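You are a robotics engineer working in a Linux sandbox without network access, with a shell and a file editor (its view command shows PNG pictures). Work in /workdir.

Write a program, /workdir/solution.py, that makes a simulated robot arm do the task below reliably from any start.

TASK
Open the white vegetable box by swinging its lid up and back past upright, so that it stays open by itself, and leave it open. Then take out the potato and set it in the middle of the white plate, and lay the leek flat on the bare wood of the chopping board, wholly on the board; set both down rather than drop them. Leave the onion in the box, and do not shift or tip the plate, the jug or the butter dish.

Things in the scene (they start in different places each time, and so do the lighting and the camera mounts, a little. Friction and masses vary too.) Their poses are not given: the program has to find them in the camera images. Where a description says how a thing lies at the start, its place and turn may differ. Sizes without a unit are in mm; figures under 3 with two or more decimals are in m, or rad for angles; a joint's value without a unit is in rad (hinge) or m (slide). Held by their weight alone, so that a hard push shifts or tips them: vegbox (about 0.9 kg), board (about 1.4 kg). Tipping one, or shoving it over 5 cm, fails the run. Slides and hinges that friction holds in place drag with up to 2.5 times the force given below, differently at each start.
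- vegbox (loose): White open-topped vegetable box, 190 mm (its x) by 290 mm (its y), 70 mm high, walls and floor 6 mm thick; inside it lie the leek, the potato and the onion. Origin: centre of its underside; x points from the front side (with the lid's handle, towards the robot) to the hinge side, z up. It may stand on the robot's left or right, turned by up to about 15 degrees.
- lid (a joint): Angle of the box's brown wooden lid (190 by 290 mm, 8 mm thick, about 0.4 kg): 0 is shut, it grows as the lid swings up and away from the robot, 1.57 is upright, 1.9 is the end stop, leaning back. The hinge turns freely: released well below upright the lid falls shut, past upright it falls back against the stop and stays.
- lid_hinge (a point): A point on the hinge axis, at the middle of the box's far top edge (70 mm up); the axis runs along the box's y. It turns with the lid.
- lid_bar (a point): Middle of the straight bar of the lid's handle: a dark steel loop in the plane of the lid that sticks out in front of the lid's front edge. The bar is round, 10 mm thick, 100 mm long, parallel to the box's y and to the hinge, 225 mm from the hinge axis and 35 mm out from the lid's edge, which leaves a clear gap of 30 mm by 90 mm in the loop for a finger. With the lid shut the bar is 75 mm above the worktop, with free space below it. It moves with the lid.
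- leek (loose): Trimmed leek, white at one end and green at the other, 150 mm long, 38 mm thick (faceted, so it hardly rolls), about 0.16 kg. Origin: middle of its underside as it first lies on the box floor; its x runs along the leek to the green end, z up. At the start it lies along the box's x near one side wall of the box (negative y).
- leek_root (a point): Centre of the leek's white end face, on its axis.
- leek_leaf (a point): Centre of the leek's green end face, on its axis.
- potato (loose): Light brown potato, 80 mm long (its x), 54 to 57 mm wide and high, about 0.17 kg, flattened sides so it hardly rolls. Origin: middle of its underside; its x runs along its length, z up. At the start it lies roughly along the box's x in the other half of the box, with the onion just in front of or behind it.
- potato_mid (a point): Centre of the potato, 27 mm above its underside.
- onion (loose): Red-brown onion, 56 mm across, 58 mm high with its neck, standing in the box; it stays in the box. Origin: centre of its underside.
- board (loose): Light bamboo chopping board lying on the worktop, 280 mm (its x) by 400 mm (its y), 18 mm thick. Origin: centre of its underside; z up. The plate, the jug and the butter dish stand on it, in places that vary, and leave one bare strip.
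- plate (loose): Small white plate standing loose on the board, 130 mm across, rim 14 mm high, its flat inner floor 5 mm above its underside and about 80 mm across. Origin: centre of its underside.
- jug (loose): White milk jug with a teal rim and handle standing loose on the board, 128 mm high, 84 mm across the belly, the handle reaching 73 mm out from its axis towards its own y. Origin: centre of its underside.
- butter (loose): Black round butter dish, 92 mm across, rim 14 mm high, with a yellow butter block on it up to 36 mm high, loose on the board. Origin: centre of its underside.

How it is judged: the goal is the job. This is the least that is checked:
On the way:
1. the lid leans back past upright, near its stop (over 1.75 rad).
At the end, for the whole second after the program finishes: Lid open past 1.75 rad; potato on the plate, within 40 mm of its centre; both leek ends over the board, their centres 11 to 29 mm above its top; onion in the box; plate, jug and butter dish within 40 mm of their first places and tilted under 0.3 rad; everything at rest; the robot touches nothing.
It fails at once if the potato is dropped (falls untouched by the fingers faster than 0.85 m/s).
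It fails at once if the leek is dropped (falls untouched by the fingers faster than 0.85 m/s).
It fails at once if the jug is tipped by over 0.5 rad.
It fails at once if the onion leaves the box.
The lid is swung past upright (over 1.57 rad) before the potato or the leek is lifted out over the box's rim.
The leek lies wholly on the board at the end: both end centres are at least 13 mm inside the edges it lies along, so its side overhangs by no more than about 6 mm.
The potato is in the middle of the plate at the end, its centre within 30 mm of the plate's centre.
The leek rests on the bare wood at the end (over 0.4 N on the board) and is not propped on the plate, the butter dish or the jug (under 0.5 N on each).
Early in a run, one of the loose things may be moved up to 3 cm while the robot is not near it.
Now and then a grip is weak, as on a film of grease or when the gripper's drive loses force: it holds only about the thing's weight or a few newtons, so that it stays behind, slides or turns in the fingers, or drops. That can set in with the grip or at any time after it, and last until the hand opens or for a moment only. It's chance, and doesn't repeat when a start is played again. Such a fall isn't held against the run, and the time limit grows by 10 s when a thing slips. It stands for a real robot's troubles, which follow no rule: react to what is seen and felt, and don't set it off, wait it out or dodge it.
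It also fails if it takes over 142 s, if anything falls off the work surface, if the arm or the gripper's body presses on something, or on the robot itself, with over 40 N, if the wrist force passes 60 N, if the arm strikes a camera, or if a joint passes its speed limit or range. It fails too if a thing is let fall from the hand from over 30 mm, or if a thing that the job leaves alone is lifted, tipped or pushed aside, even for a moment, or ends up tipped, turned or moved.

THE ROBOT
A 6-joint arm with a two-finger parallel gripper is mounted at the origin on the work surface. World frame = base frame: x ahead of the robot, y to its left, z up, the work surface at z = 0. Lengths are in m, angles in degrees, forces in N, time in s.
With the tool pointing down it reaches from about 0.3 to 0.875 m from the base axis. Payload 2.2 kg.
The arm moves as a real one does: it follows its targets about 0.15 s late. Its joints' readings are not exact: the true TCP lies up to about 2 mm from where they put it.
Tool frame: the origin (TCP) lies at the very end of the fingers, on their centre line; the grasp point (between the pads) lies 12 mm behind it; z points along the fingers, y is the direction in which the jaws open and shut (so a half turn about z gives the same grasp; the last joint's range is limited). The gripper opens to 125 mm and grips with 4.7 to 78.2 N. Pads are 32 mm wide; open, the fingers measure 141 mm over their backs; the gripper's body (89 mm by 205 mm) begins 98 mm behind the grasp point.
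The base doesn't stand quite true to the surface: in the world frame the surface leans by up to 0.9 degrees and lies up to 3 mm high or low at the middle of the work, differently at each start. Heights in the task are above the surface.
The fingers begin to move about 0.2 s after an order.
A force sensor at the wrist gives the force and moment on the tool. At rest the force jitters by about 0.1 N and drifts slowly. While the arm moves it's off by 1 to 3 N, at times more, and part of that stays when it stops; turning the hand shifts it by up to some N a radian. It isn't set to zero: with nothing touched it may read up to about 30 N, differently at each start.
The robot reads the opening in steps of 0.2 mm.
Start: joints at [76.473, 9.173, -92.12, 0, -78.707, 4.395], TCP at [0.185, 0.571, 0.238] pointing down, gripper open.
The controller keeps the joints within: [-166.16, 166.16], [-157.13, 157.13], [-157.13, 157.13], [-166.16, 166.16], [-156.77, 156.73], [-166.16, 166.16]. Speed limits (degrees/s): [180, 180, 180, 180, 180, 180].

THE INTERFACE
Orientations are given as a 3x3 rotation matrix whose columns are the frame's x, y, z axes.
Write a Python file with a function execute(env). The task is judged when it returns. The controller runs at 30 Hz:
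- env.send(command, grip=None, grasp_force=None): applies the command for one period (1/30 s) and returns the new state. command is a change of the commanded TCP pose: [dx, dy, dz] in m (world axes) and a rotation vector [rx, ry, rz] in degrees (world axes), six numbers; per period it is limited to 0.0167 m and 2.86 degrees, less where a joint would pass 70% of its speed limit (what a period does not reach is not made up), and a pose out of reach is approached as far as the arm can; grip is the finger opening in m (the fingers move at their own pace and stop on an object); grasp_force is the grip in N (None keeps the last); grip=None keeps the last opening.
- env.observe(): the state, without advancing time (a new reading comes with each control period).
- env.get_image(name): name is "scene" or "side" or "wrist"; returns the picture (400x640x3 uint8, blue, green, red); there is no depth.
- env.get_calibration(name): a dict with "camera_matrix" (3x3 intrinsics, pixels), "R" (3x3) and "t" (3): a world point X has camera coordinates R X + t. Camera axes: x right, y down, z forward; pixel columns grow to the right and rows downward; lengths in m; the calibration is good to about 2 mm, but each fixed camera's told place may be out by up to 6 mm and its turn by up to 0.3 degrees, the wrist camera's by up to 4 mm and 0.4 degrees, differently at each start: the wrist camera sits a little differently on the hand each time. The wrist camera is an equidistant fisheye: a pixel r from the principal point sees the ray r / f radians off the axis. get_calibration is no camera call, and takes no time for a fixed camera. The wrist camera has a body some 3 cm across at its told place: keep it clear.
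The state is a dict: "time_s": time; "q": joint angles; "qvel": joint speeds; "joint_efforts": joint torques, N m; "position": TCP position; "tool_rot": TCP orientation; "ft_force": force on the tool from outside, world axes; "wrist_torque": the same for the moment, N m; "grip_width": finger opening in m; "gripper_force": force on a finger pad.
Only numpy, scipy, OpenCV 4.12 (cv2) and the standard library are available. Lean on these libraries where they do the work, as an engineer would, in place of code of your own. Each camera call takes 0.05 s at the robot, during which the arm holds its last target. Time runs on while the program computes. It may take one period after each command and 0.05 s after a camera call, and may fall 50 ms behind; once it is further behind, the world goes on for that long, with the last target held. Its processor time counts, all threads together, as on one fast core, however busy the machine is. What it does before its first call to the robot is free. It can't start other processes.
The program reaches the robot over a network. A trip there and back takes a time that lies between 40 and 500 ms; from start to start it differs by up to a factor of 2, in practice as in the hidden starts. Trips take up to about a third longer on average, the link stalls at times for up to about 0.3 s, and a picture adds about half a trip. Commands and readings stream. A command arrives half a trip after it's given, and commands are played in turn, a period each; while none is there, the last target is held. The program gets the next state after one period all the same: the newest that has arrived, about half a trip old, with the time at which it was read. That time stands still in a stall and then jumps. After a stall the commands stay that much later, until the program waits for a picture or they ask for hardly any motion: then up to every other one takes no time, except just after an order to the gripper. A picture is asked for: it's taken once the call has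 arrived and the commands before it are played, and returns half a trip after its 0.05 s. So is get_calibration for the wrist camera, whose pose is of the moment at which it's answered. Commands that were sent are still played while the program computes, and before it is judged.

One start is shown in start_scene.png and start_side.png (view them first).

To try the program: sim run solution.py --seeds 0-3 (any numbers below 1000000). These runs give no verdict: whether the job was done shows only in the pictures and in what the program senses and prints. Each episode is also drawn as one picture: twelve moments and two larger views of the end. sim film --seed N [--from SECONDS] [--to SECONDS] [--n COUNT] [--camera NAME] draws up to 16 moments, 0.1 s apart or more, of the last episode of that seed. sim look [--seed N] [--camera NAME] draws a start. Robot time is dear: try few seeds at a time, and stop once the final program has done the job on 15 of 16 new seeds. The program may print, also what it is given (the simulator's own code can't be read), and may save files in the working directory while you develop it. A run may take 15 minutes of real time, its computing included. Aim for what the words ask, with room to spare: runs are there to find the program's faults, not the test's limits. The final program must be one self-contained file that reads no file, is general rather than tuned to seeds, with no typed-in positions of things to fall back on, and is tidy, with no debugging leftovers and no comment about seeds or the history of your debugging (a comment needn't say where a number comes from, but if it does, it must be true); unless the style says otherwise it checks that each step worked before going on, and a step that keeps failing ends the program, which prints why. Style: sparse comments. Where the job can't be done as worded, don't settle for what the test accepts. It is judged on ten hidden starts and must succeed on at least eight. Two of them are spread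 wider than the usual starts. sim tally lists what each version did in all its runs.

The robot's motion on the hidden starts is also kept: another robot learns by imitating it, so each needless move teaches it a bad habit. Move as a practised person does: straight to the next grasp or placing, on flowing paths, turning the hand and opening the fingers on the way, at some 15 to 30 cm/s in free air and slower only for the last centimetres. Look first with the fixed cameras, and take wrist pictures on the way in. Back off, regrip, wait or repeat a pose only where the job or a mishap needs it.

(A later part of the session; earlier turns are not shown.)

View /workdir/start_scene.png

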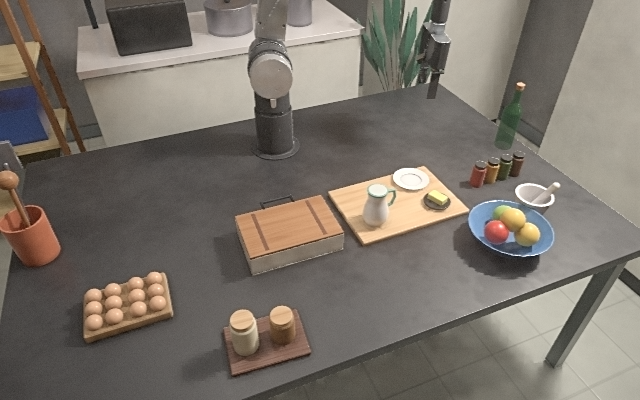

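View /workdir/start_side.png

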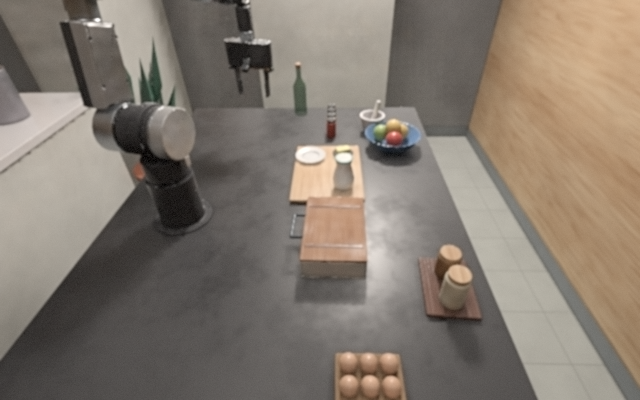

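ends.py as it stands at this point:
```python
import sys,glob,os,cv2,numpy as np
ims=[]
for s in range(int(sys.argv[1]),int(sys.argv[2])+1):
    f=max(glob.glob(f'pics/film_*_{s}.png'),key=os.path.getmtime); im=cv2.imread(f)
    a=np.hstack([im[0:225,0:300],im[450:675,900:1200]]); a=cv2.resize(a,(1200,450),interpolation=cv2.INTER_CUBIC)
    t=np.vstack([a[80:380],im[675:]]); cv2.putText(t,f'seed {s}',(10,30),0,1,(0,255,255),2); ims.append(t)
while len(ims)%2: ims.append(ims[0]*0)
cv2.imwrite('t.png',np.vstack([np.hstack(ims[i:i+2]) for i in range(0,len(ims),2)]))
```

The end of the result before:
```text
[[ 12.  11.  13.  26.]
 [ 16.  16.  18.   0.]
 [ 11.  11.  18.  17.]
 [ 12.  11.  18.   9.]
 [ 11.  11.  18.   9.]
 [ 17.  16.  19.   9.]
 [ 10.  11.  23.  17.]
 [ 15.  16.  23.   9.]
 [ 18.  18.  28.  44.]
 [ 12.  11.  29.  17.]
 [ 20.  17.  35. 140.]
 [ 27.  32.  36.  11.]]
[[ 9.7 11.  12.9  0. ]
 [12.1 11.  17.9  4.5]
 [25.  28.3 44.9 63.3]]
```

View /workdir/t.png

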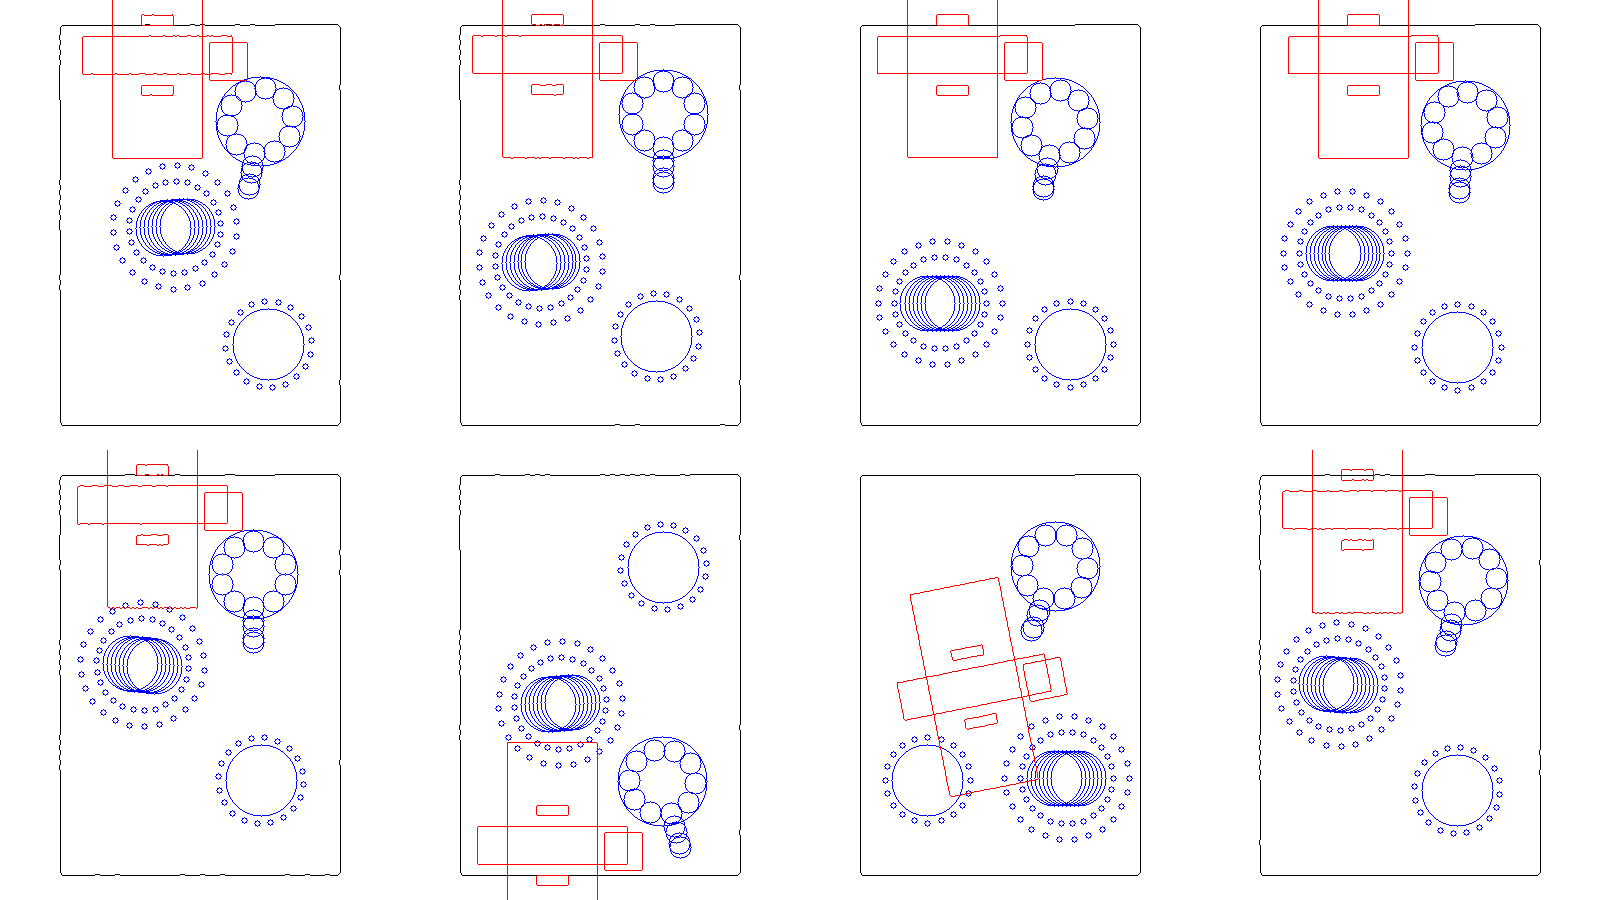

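```bash
cd /workdir && python3 - <<'EOF'
import ast,re
s=open('solution.py').read(); t=ast.parse(s)
names={n.id for n in ast.walk(t) if isinstance(n,ast.Name) and isinstance(n.ctx,ast.Store)}|{n.name for n in ast.walk(t) if isinstance(n,(ast.FunctionDef,ast.ClassDef))}|{n.attr for n in ast.walk(t) if isinstance(n,ast.Attribute) and isinstance(n.ctx,ast.Store)}
print('used once:',[n for n in names if len(re.findall(r'\b'+n+r'\b',s))<2])
print([l.strip() for l in s.splitlines() if '#' in l])
EOF
md5sum solution.py; sim run solution.py --seeds 108-111; sim tally | tail -1; python3 ends.py 108 111
```

View /workdir/t.png

```text
used once: ['execute']
['POTATO = Vegetable("potato", np.array([0.040, 0.028]), 0.0195)  # keeps the fingertips above the plate\'s rim', '# ---------------------------------------------------------------- geometry', '# ---------------------------------------------------------------- vision', '# ---------------------------------------------------------------- motion', '# ---------------------------------------------------------------- the job', 'self.felt_height = 0.0  # how much higher than it looked the board was felt to be']
a8bd3225c7226321ff3ba285ce7e0278  solution.py
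seed 108: ran (39.38 s, 0.45 s of it while the program computed)
  peaks (forces smoothed over 0.04 s; joint_speed as a share of its limit): {'wrist_N': 18.55, 'joint_speed': 0.37}
  printed:
    done: lid open, potato on the plate, leek on the board
seed 109: ran (36.83 s, 0.41 s of it while the program computed)
  peaks (forces smoothed over 0.04 s; joint_speed as a share of its limit): {'wrist_N': 10.8, 'joint_speed': 0.43}
  printed:
    done: lid open, potato on the plate, leek on the board
seed 110: ran (37.75 s, 0.46 s of it while the program computed)
  peaks (forces smoothed over 0.04 s; joint_speed as a share of its limit): {'wrist_N': 14.34, 'joint_speed': 0.43}
  printed:
    done: lid open, potato on the plate, leek on the board
seed 111: ran (36.18 s, 0.39 s of it while the program computed)
  peaks (forces smoothed over 0.04 s; joint_speed as a share of its limit): {'wrist_N': 11.93, 'joint_speed': 0.37}
  printed:
    done: lid open, potato on the plate, leek on the board
seed 108 drawn, picture: /workdir/pics/film_87_108.png
seed 109 drawn, picture: /workdir/pics/film_87_109.png
seed 110 drawn, picture: /workdir/pics/film_87_110.png
seed 111 drawn, picture: /workdir/pics/film_87_111.png
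4 run
version 23, solution.py as it stands: 4 runs, on seeds 108-111; peak wrist force 19 N, highest fall 0 mm, largest shift of a thing to be left alone 1 mm
```

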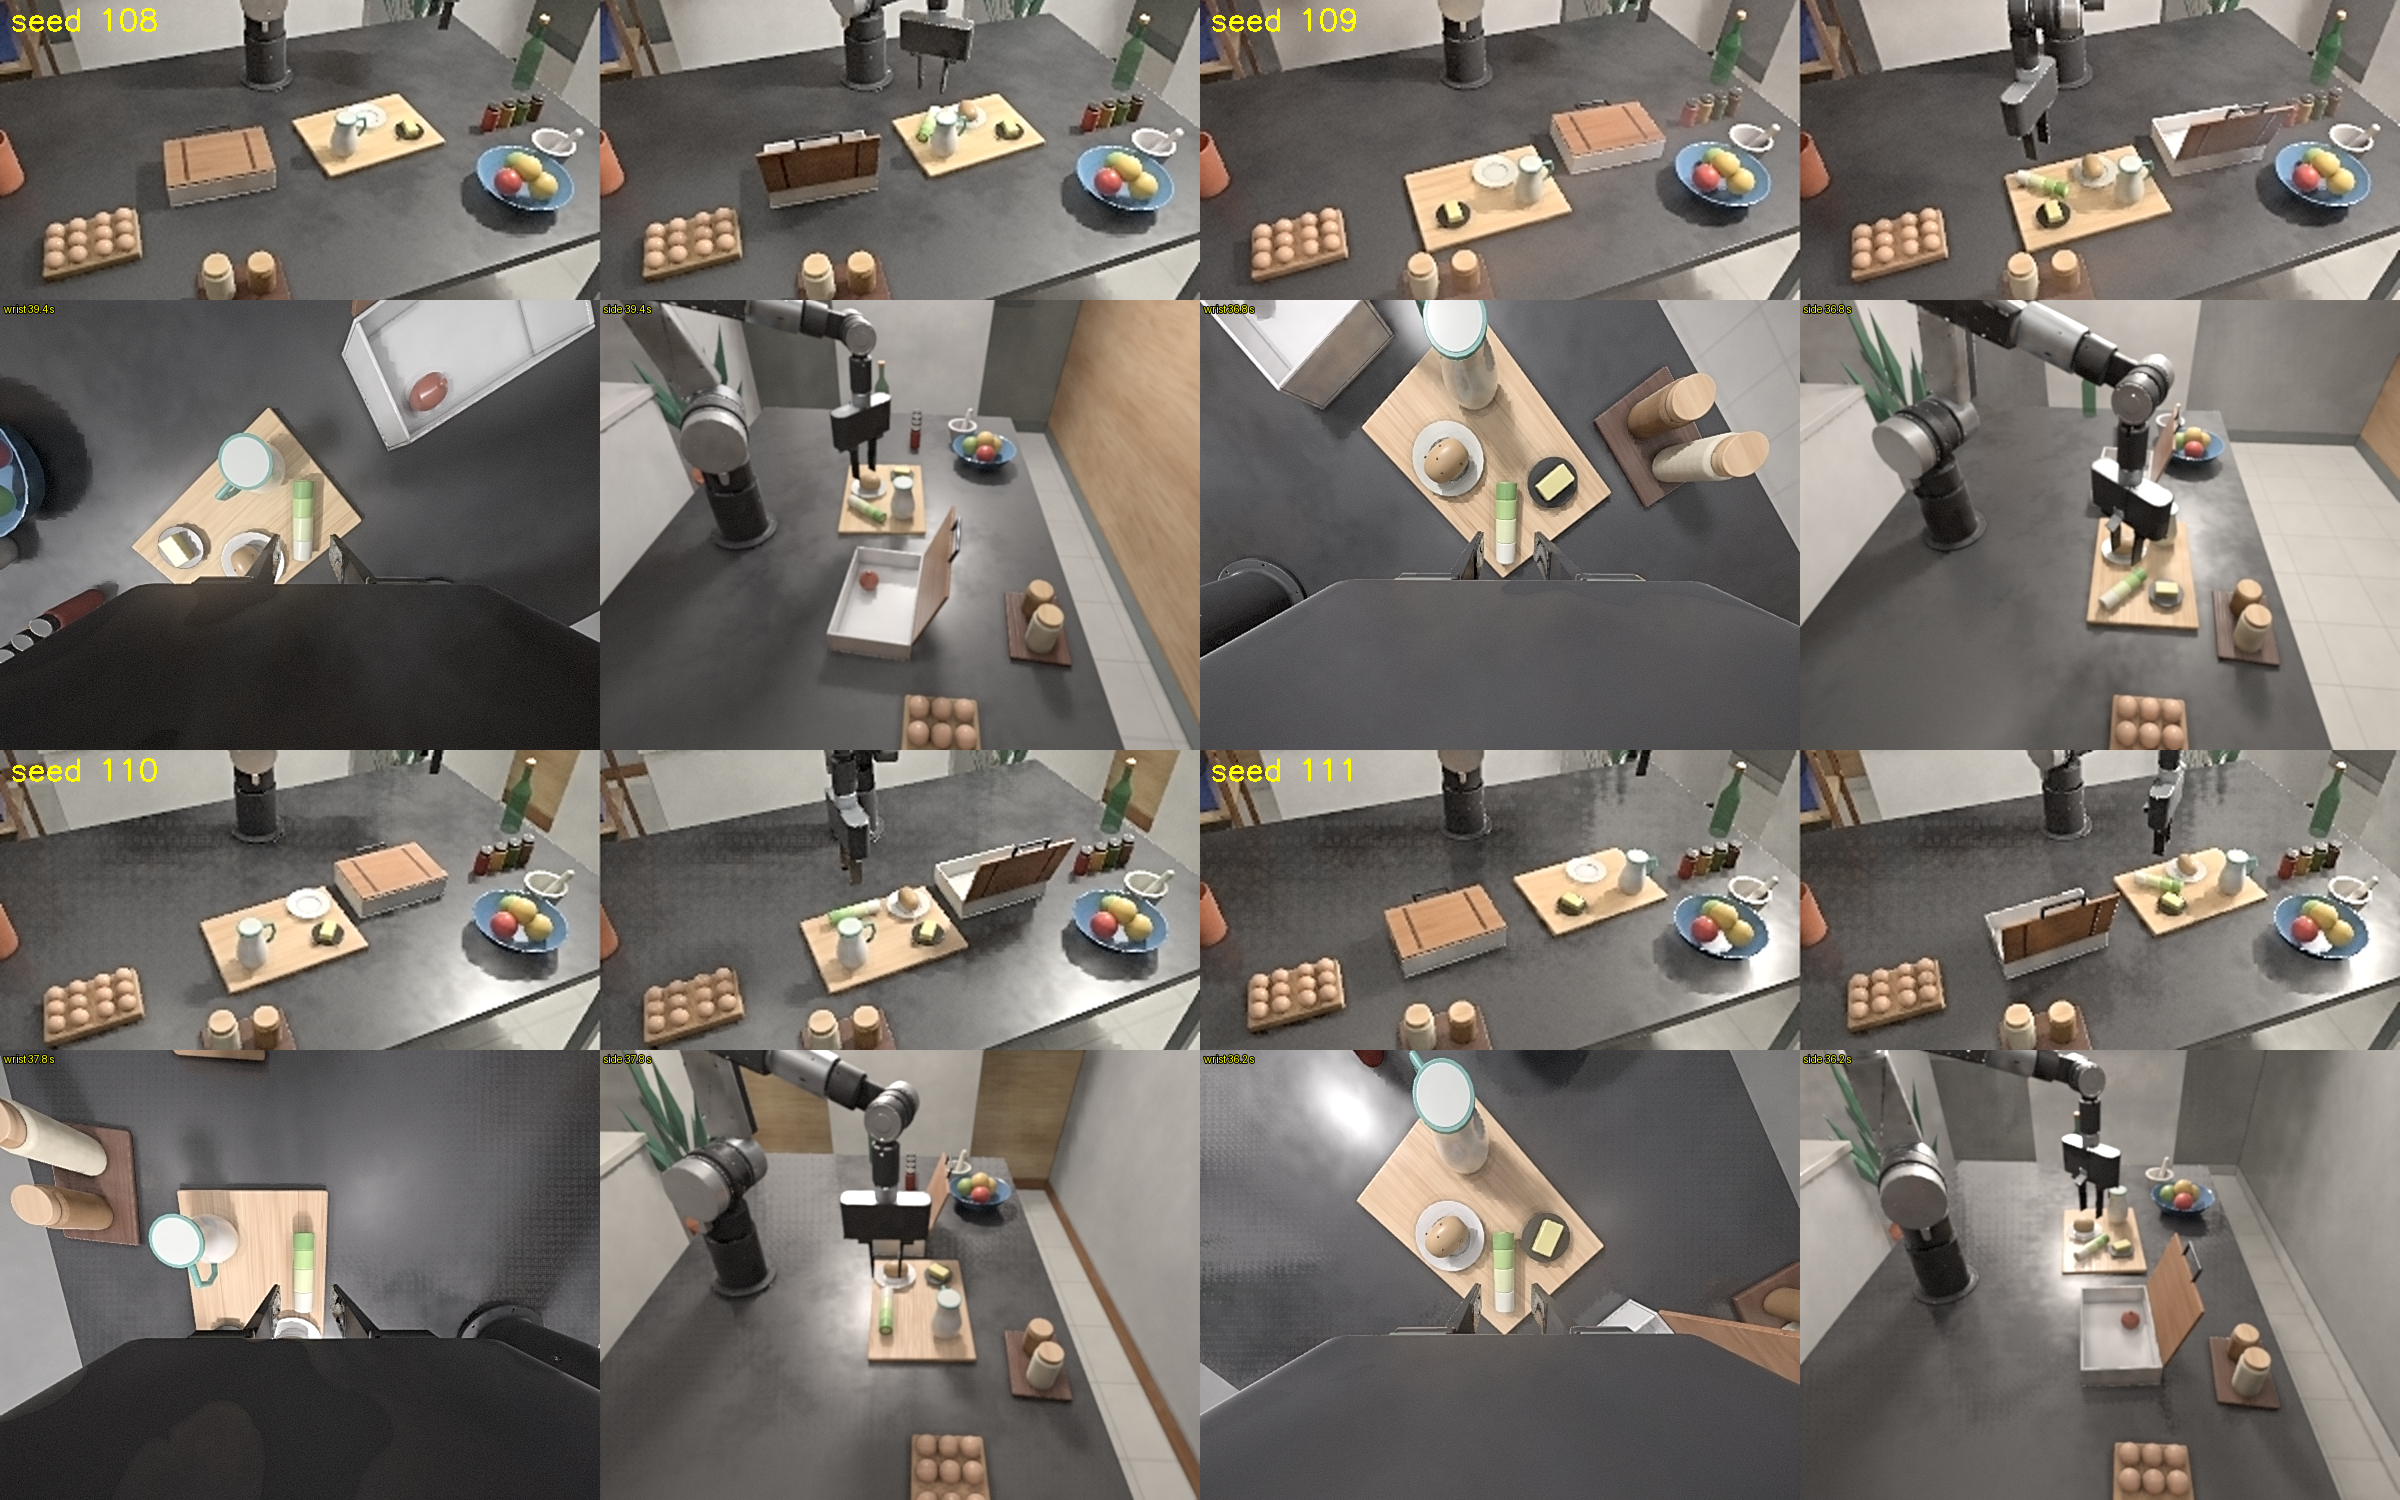

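```bash
cd /workdir && sim run solution.py --seeds 112-115 | grep -v drawn; sim tally | tail -1; python3 ends.py 112 115
```

View /workdir/t.png

```text
seed 112: ran (37.5 s, 0.46 s of it while the program computed)
  peaks (forces smoothed over 0.04 s; joint_speed as a share of its limit): {'wrist_N': 14.65, 'joint_speed': 0.39}
  printed:
    done: lid open, potato on the plate, leek on the board
seed 113: ran (38.51 s, 0.42 s of it while the program computed)
  peaks (forces smoothed over 0.04 s; joint_speed as a share of its limit): {'wrist_N': 11.38, 'joint_speed': 0.35}
  printed:
    done: lid open, potato on the plate, leek on the board
seed 114: ran (36.34 s, 0.42 s of it while the program computed)
  peaks (forces smoothed over 0.04 s; joint_speed as a share of its limit): {'wrist_N': 8.63, 'joint_speed': 0.42}
  printed:
    done: lid open, potato on the plate, leek on the board
seed 115: ran (39.88 s, 0.46 s of it while the program computed)
  peaks (forces smoothed over 0.04 s; joint_speed as a share of its limit): {'wrist_N': 11.09, 'joint_speed': 0.46}
  printed:
    done: lid open, potato on the plate, leek on the board
4 run
version 23, solution.py as it stands: 8 runs, on seeds 108-115; peak wrist force 19 N, highest fall 0 mm, largest shift of a thing to be left alone 1 mm
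```

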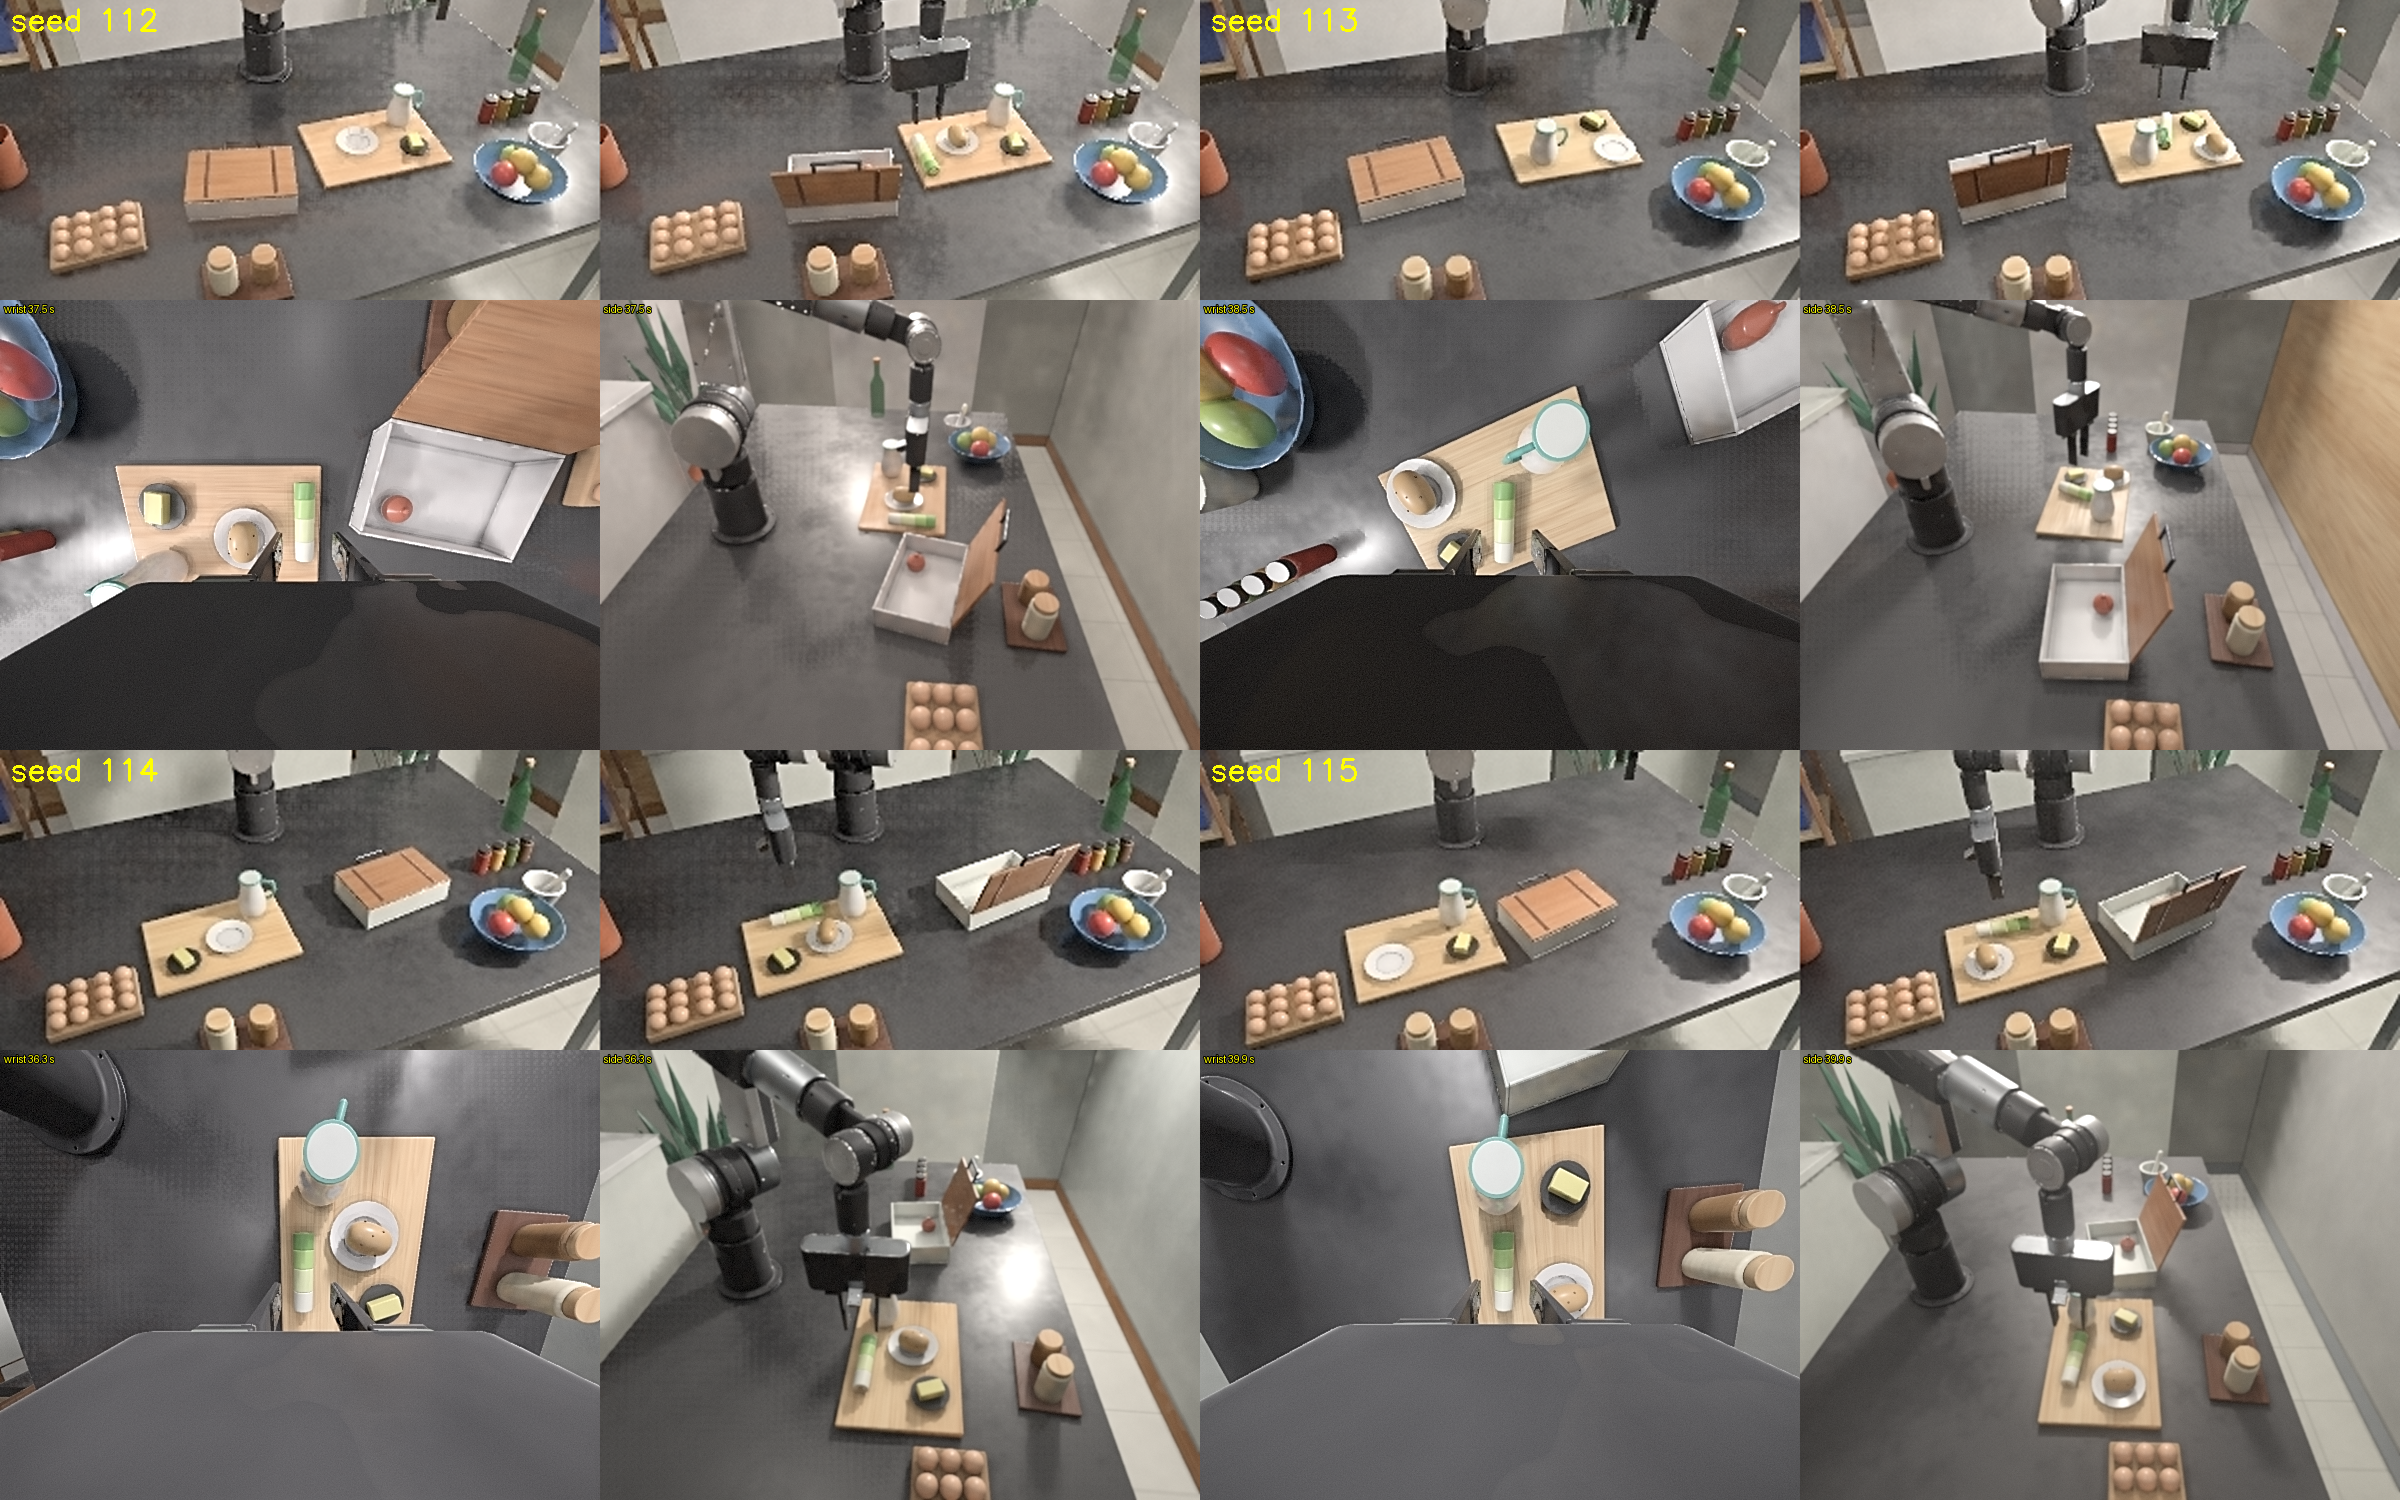

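```bash
cd /workdir && sim run solution.py --seeds 116-119 | grep -v drawn; sim tally | tail -1; python3 ends.py 116 119
```

View /workdir/t.png

```text
seed 116: ran (36.38 s, 0.45 s of it while the program computed)
  peaks (forces smoothed over 0.04 s; joint_speed as a share of its limit): {'wrist_N': 11.89, 'joint_speed': 0.36}
  printed:
    done: lid open, potato on the plate, leek on the board
seed 117: ran (38.74 s, 0.42 s of it while the program computed)
  peaks (forces smoothed over 0.04 s; joint_speed as a share of its limit): {'wrist_N': 12.08, 'joint_speed': 0.46}
  printed:
    done: lid open, potato on the plate, leek on the board
seed 118: ran (39.11 s, 0.39 s of it while the program computed)
  peaks (forces smoothed over 0.04 s; joint_speed as a share of its limit): {'wrist_N': 13.54, 'joint_speed': 0.42}
  printed:
    done: lid open, potato on the plate, leek on the board
seed 119: ran (37.09 s, 0.4 s of it while the program computed)
  peaks (forces smoothed over 0.04 s; joint_speed as a share of its limit): {'wrist_N': 16.77, 'joint_speed': 0.4}
  printed:
    done: lid open, potato on the plate, leek on the board
4 run
version 23, solution.py as it stands: 12 runs, on seeds 108-119; peak wrist force 19 N, highest fall 0 mm, largest shift of a thing to be left alone 1 mm
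```

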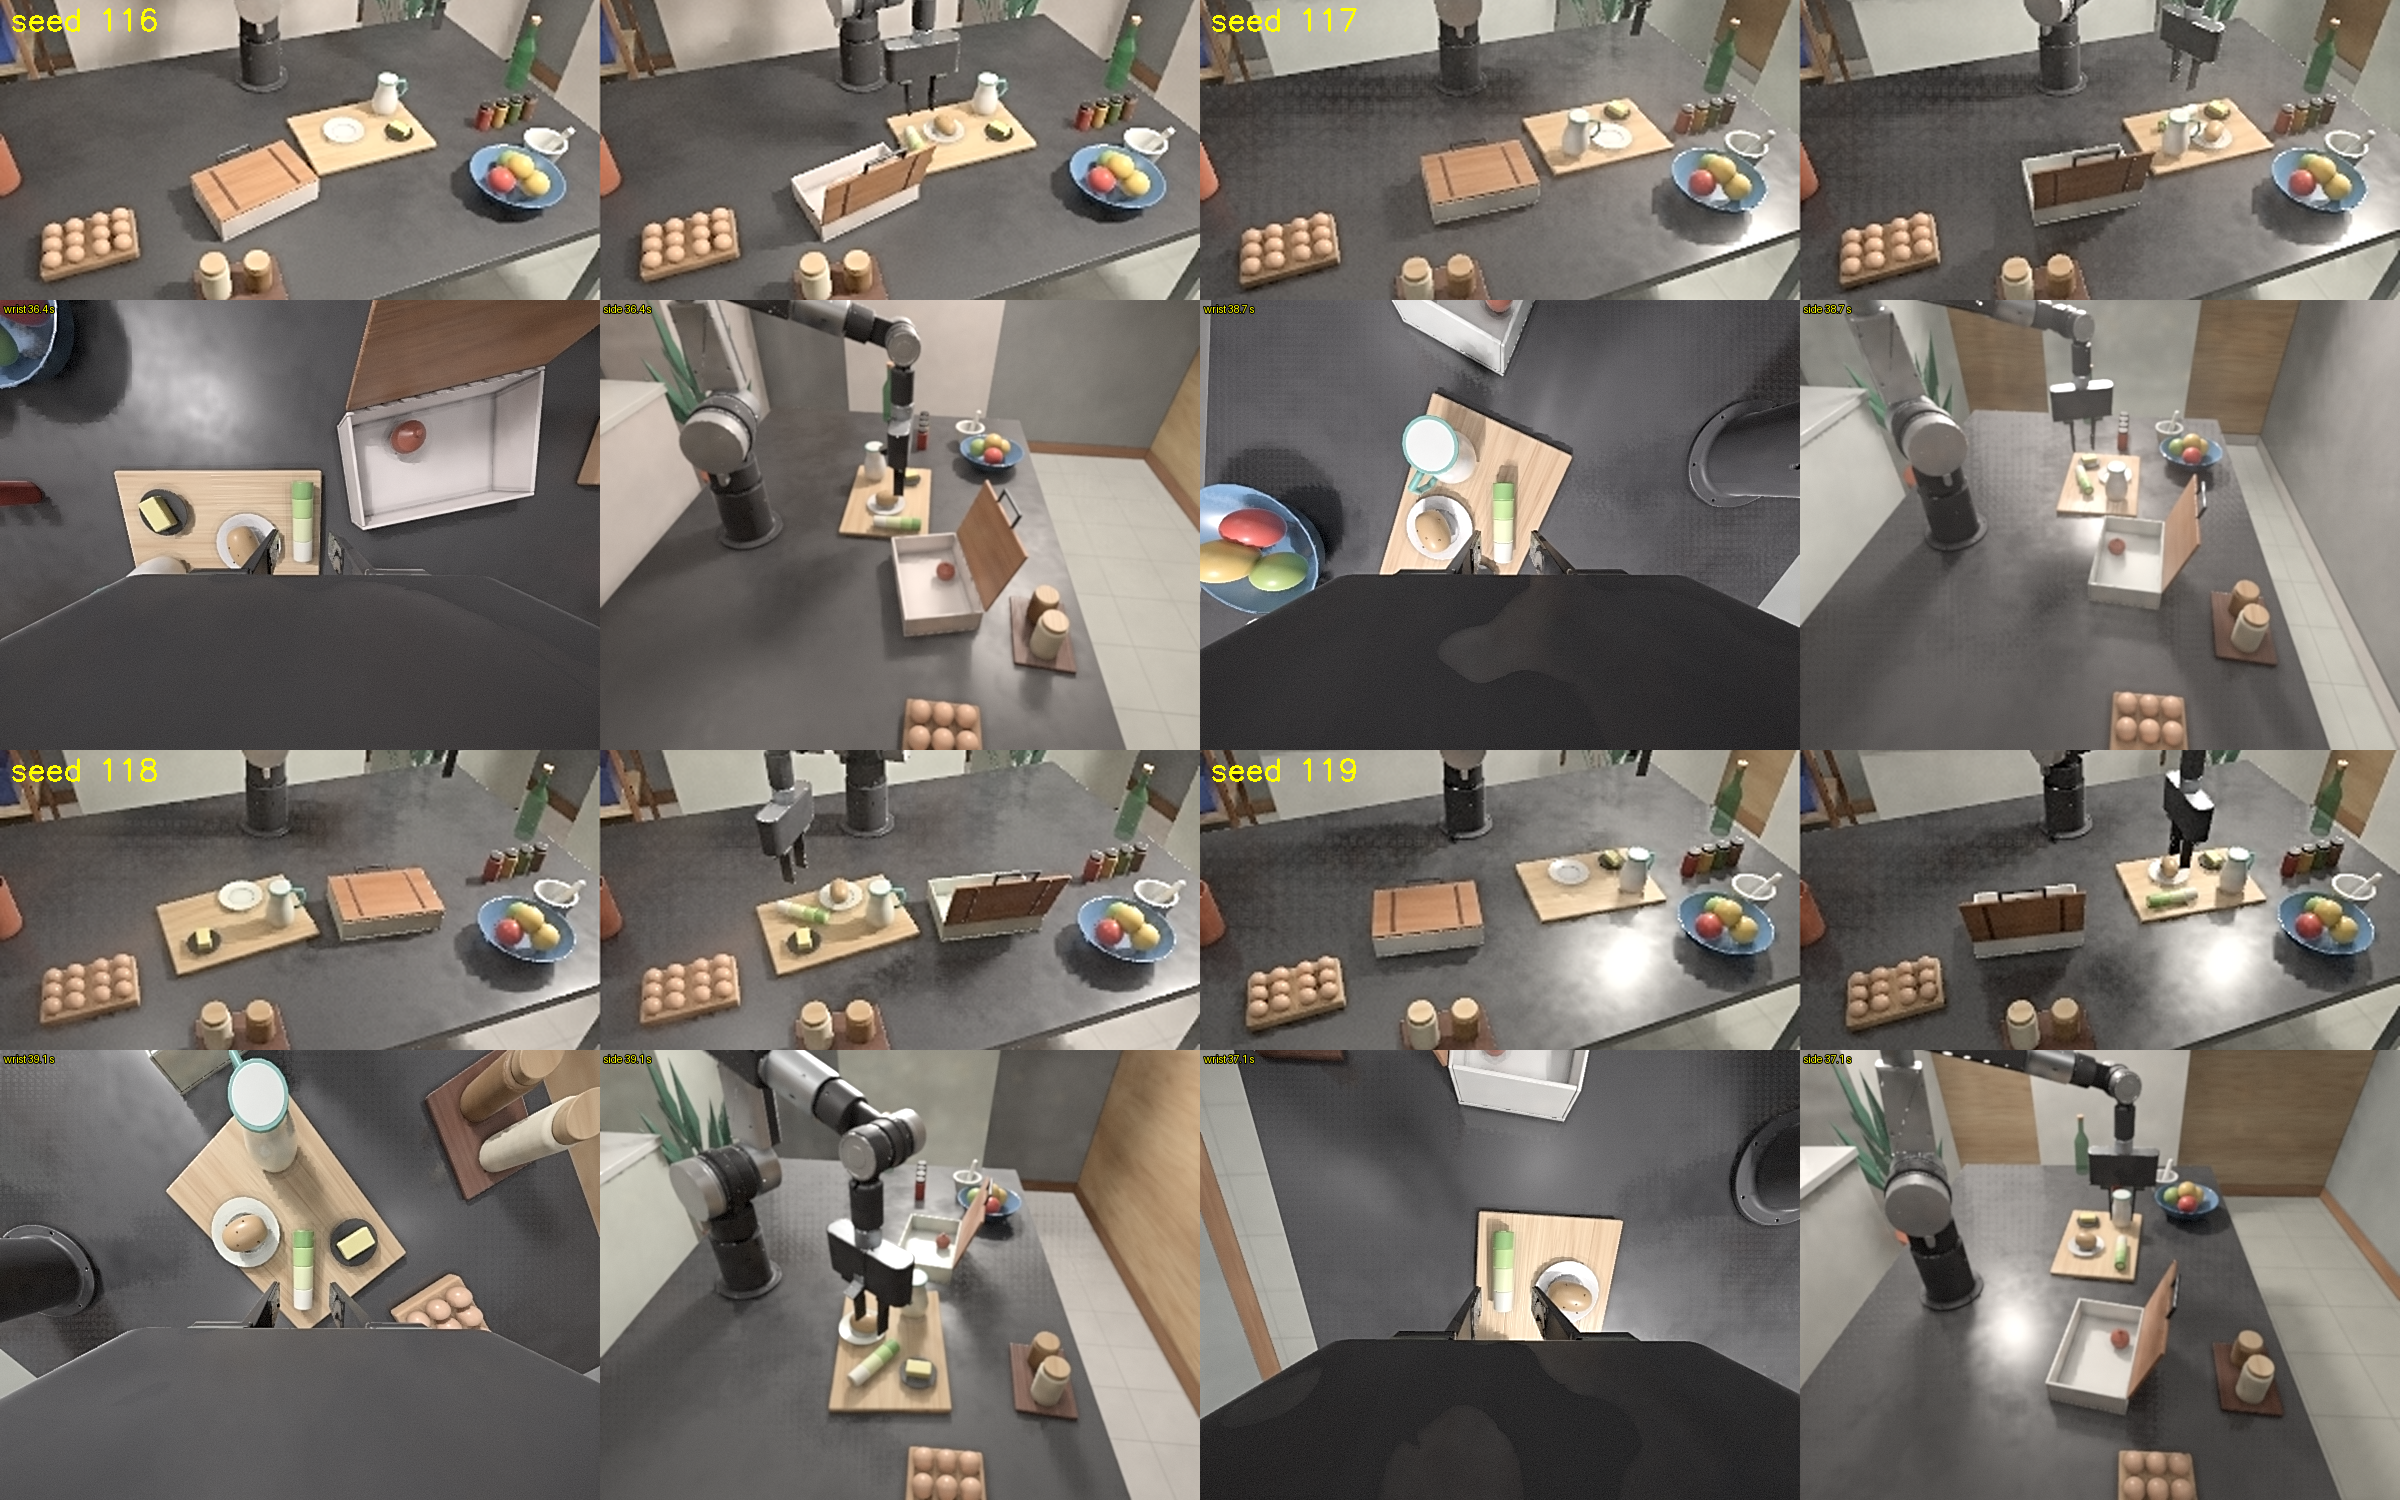

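```bash
cd /workdir && sim run solution.py --seeds 120-123 | grep -v drawn; sim tally | tail -1; python3 ends.py 120 123; md5sum solution.py
```

View /workdir/t.png

```text
seed 120: ran (37.37 s, 0.42 s of it while the program computed)
  peaks (forces smoothed over 0.04 s; joint_speed as a share of its limit): {'wrist_N': 7.92, 'joint_speed': 0.36}
  printed:
    done: lid open, potato on the plate, leek on the board
seed 121: ran (40.23 s, 0.56 s of it while the program computed)
  peaks (forces smoothed over 0.04 s; joint_speed as a share of its limit): {'wrist_N': 14.4, 'joint_speed': 0.38}
  printed:
    leek: it slipped out of the fingers
    done: lid open, potato on the plate, leek on the board
seed 122: ran (41.65 s, 0.39 s of it while the program computed)
  peaks (forces smoothed over 0.04 s; joint_speed as a share of its limit): {'wrist_N': 11.33, 'joint_speed': 0.37}
  printed:
    done: lid open, potato on the plate, leek on the board
seed 123: ran (35.28 s, 0.56 s of it while the program computed)
  peaks (forces smoothed over 0.04 s; joint_speed as a share of its limit): {'wrist_N': 11.42, 'joint_speed': 0.42}
  printed:
    done: lid open, potato on the plate, leek on the board
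4 run
version 23, solution.py as it stands: 16 runs, on seeds 108-123; peak wrist force 19 N, highest fall 0 mm, largest shift of a thing to be left alone 1 mm
a8bd3225c7226321ff3ba285ce7e0278  solution.py
```

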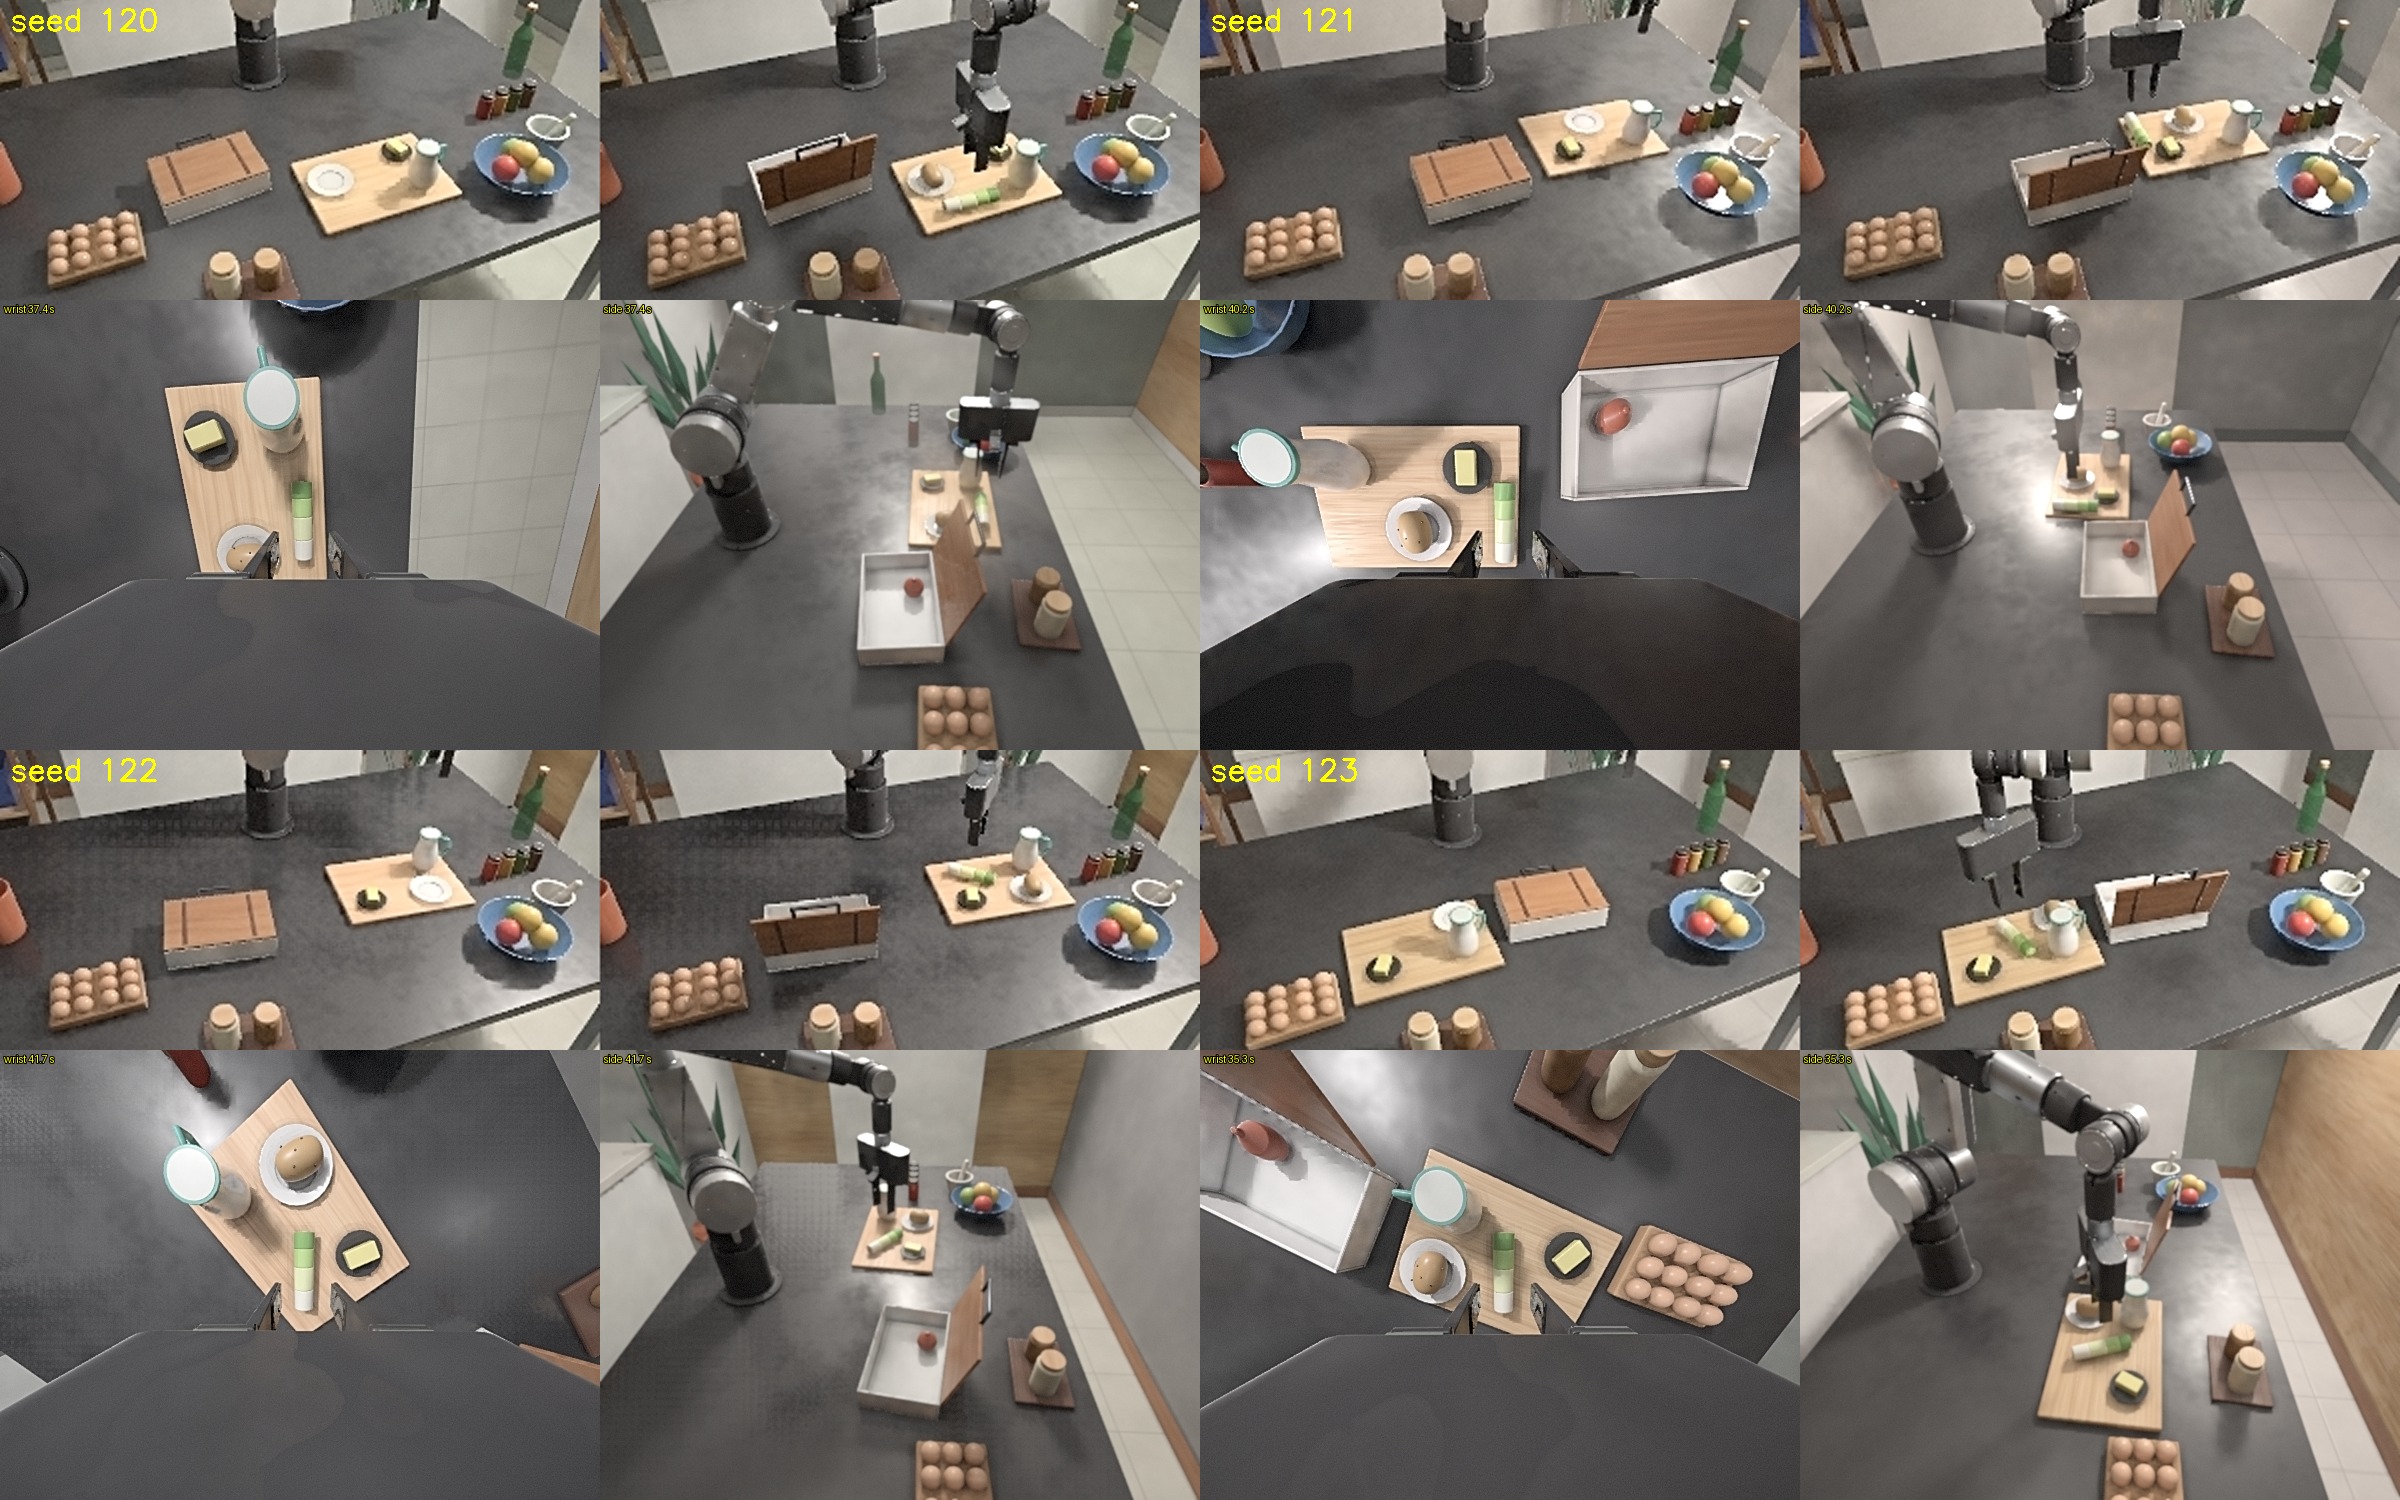

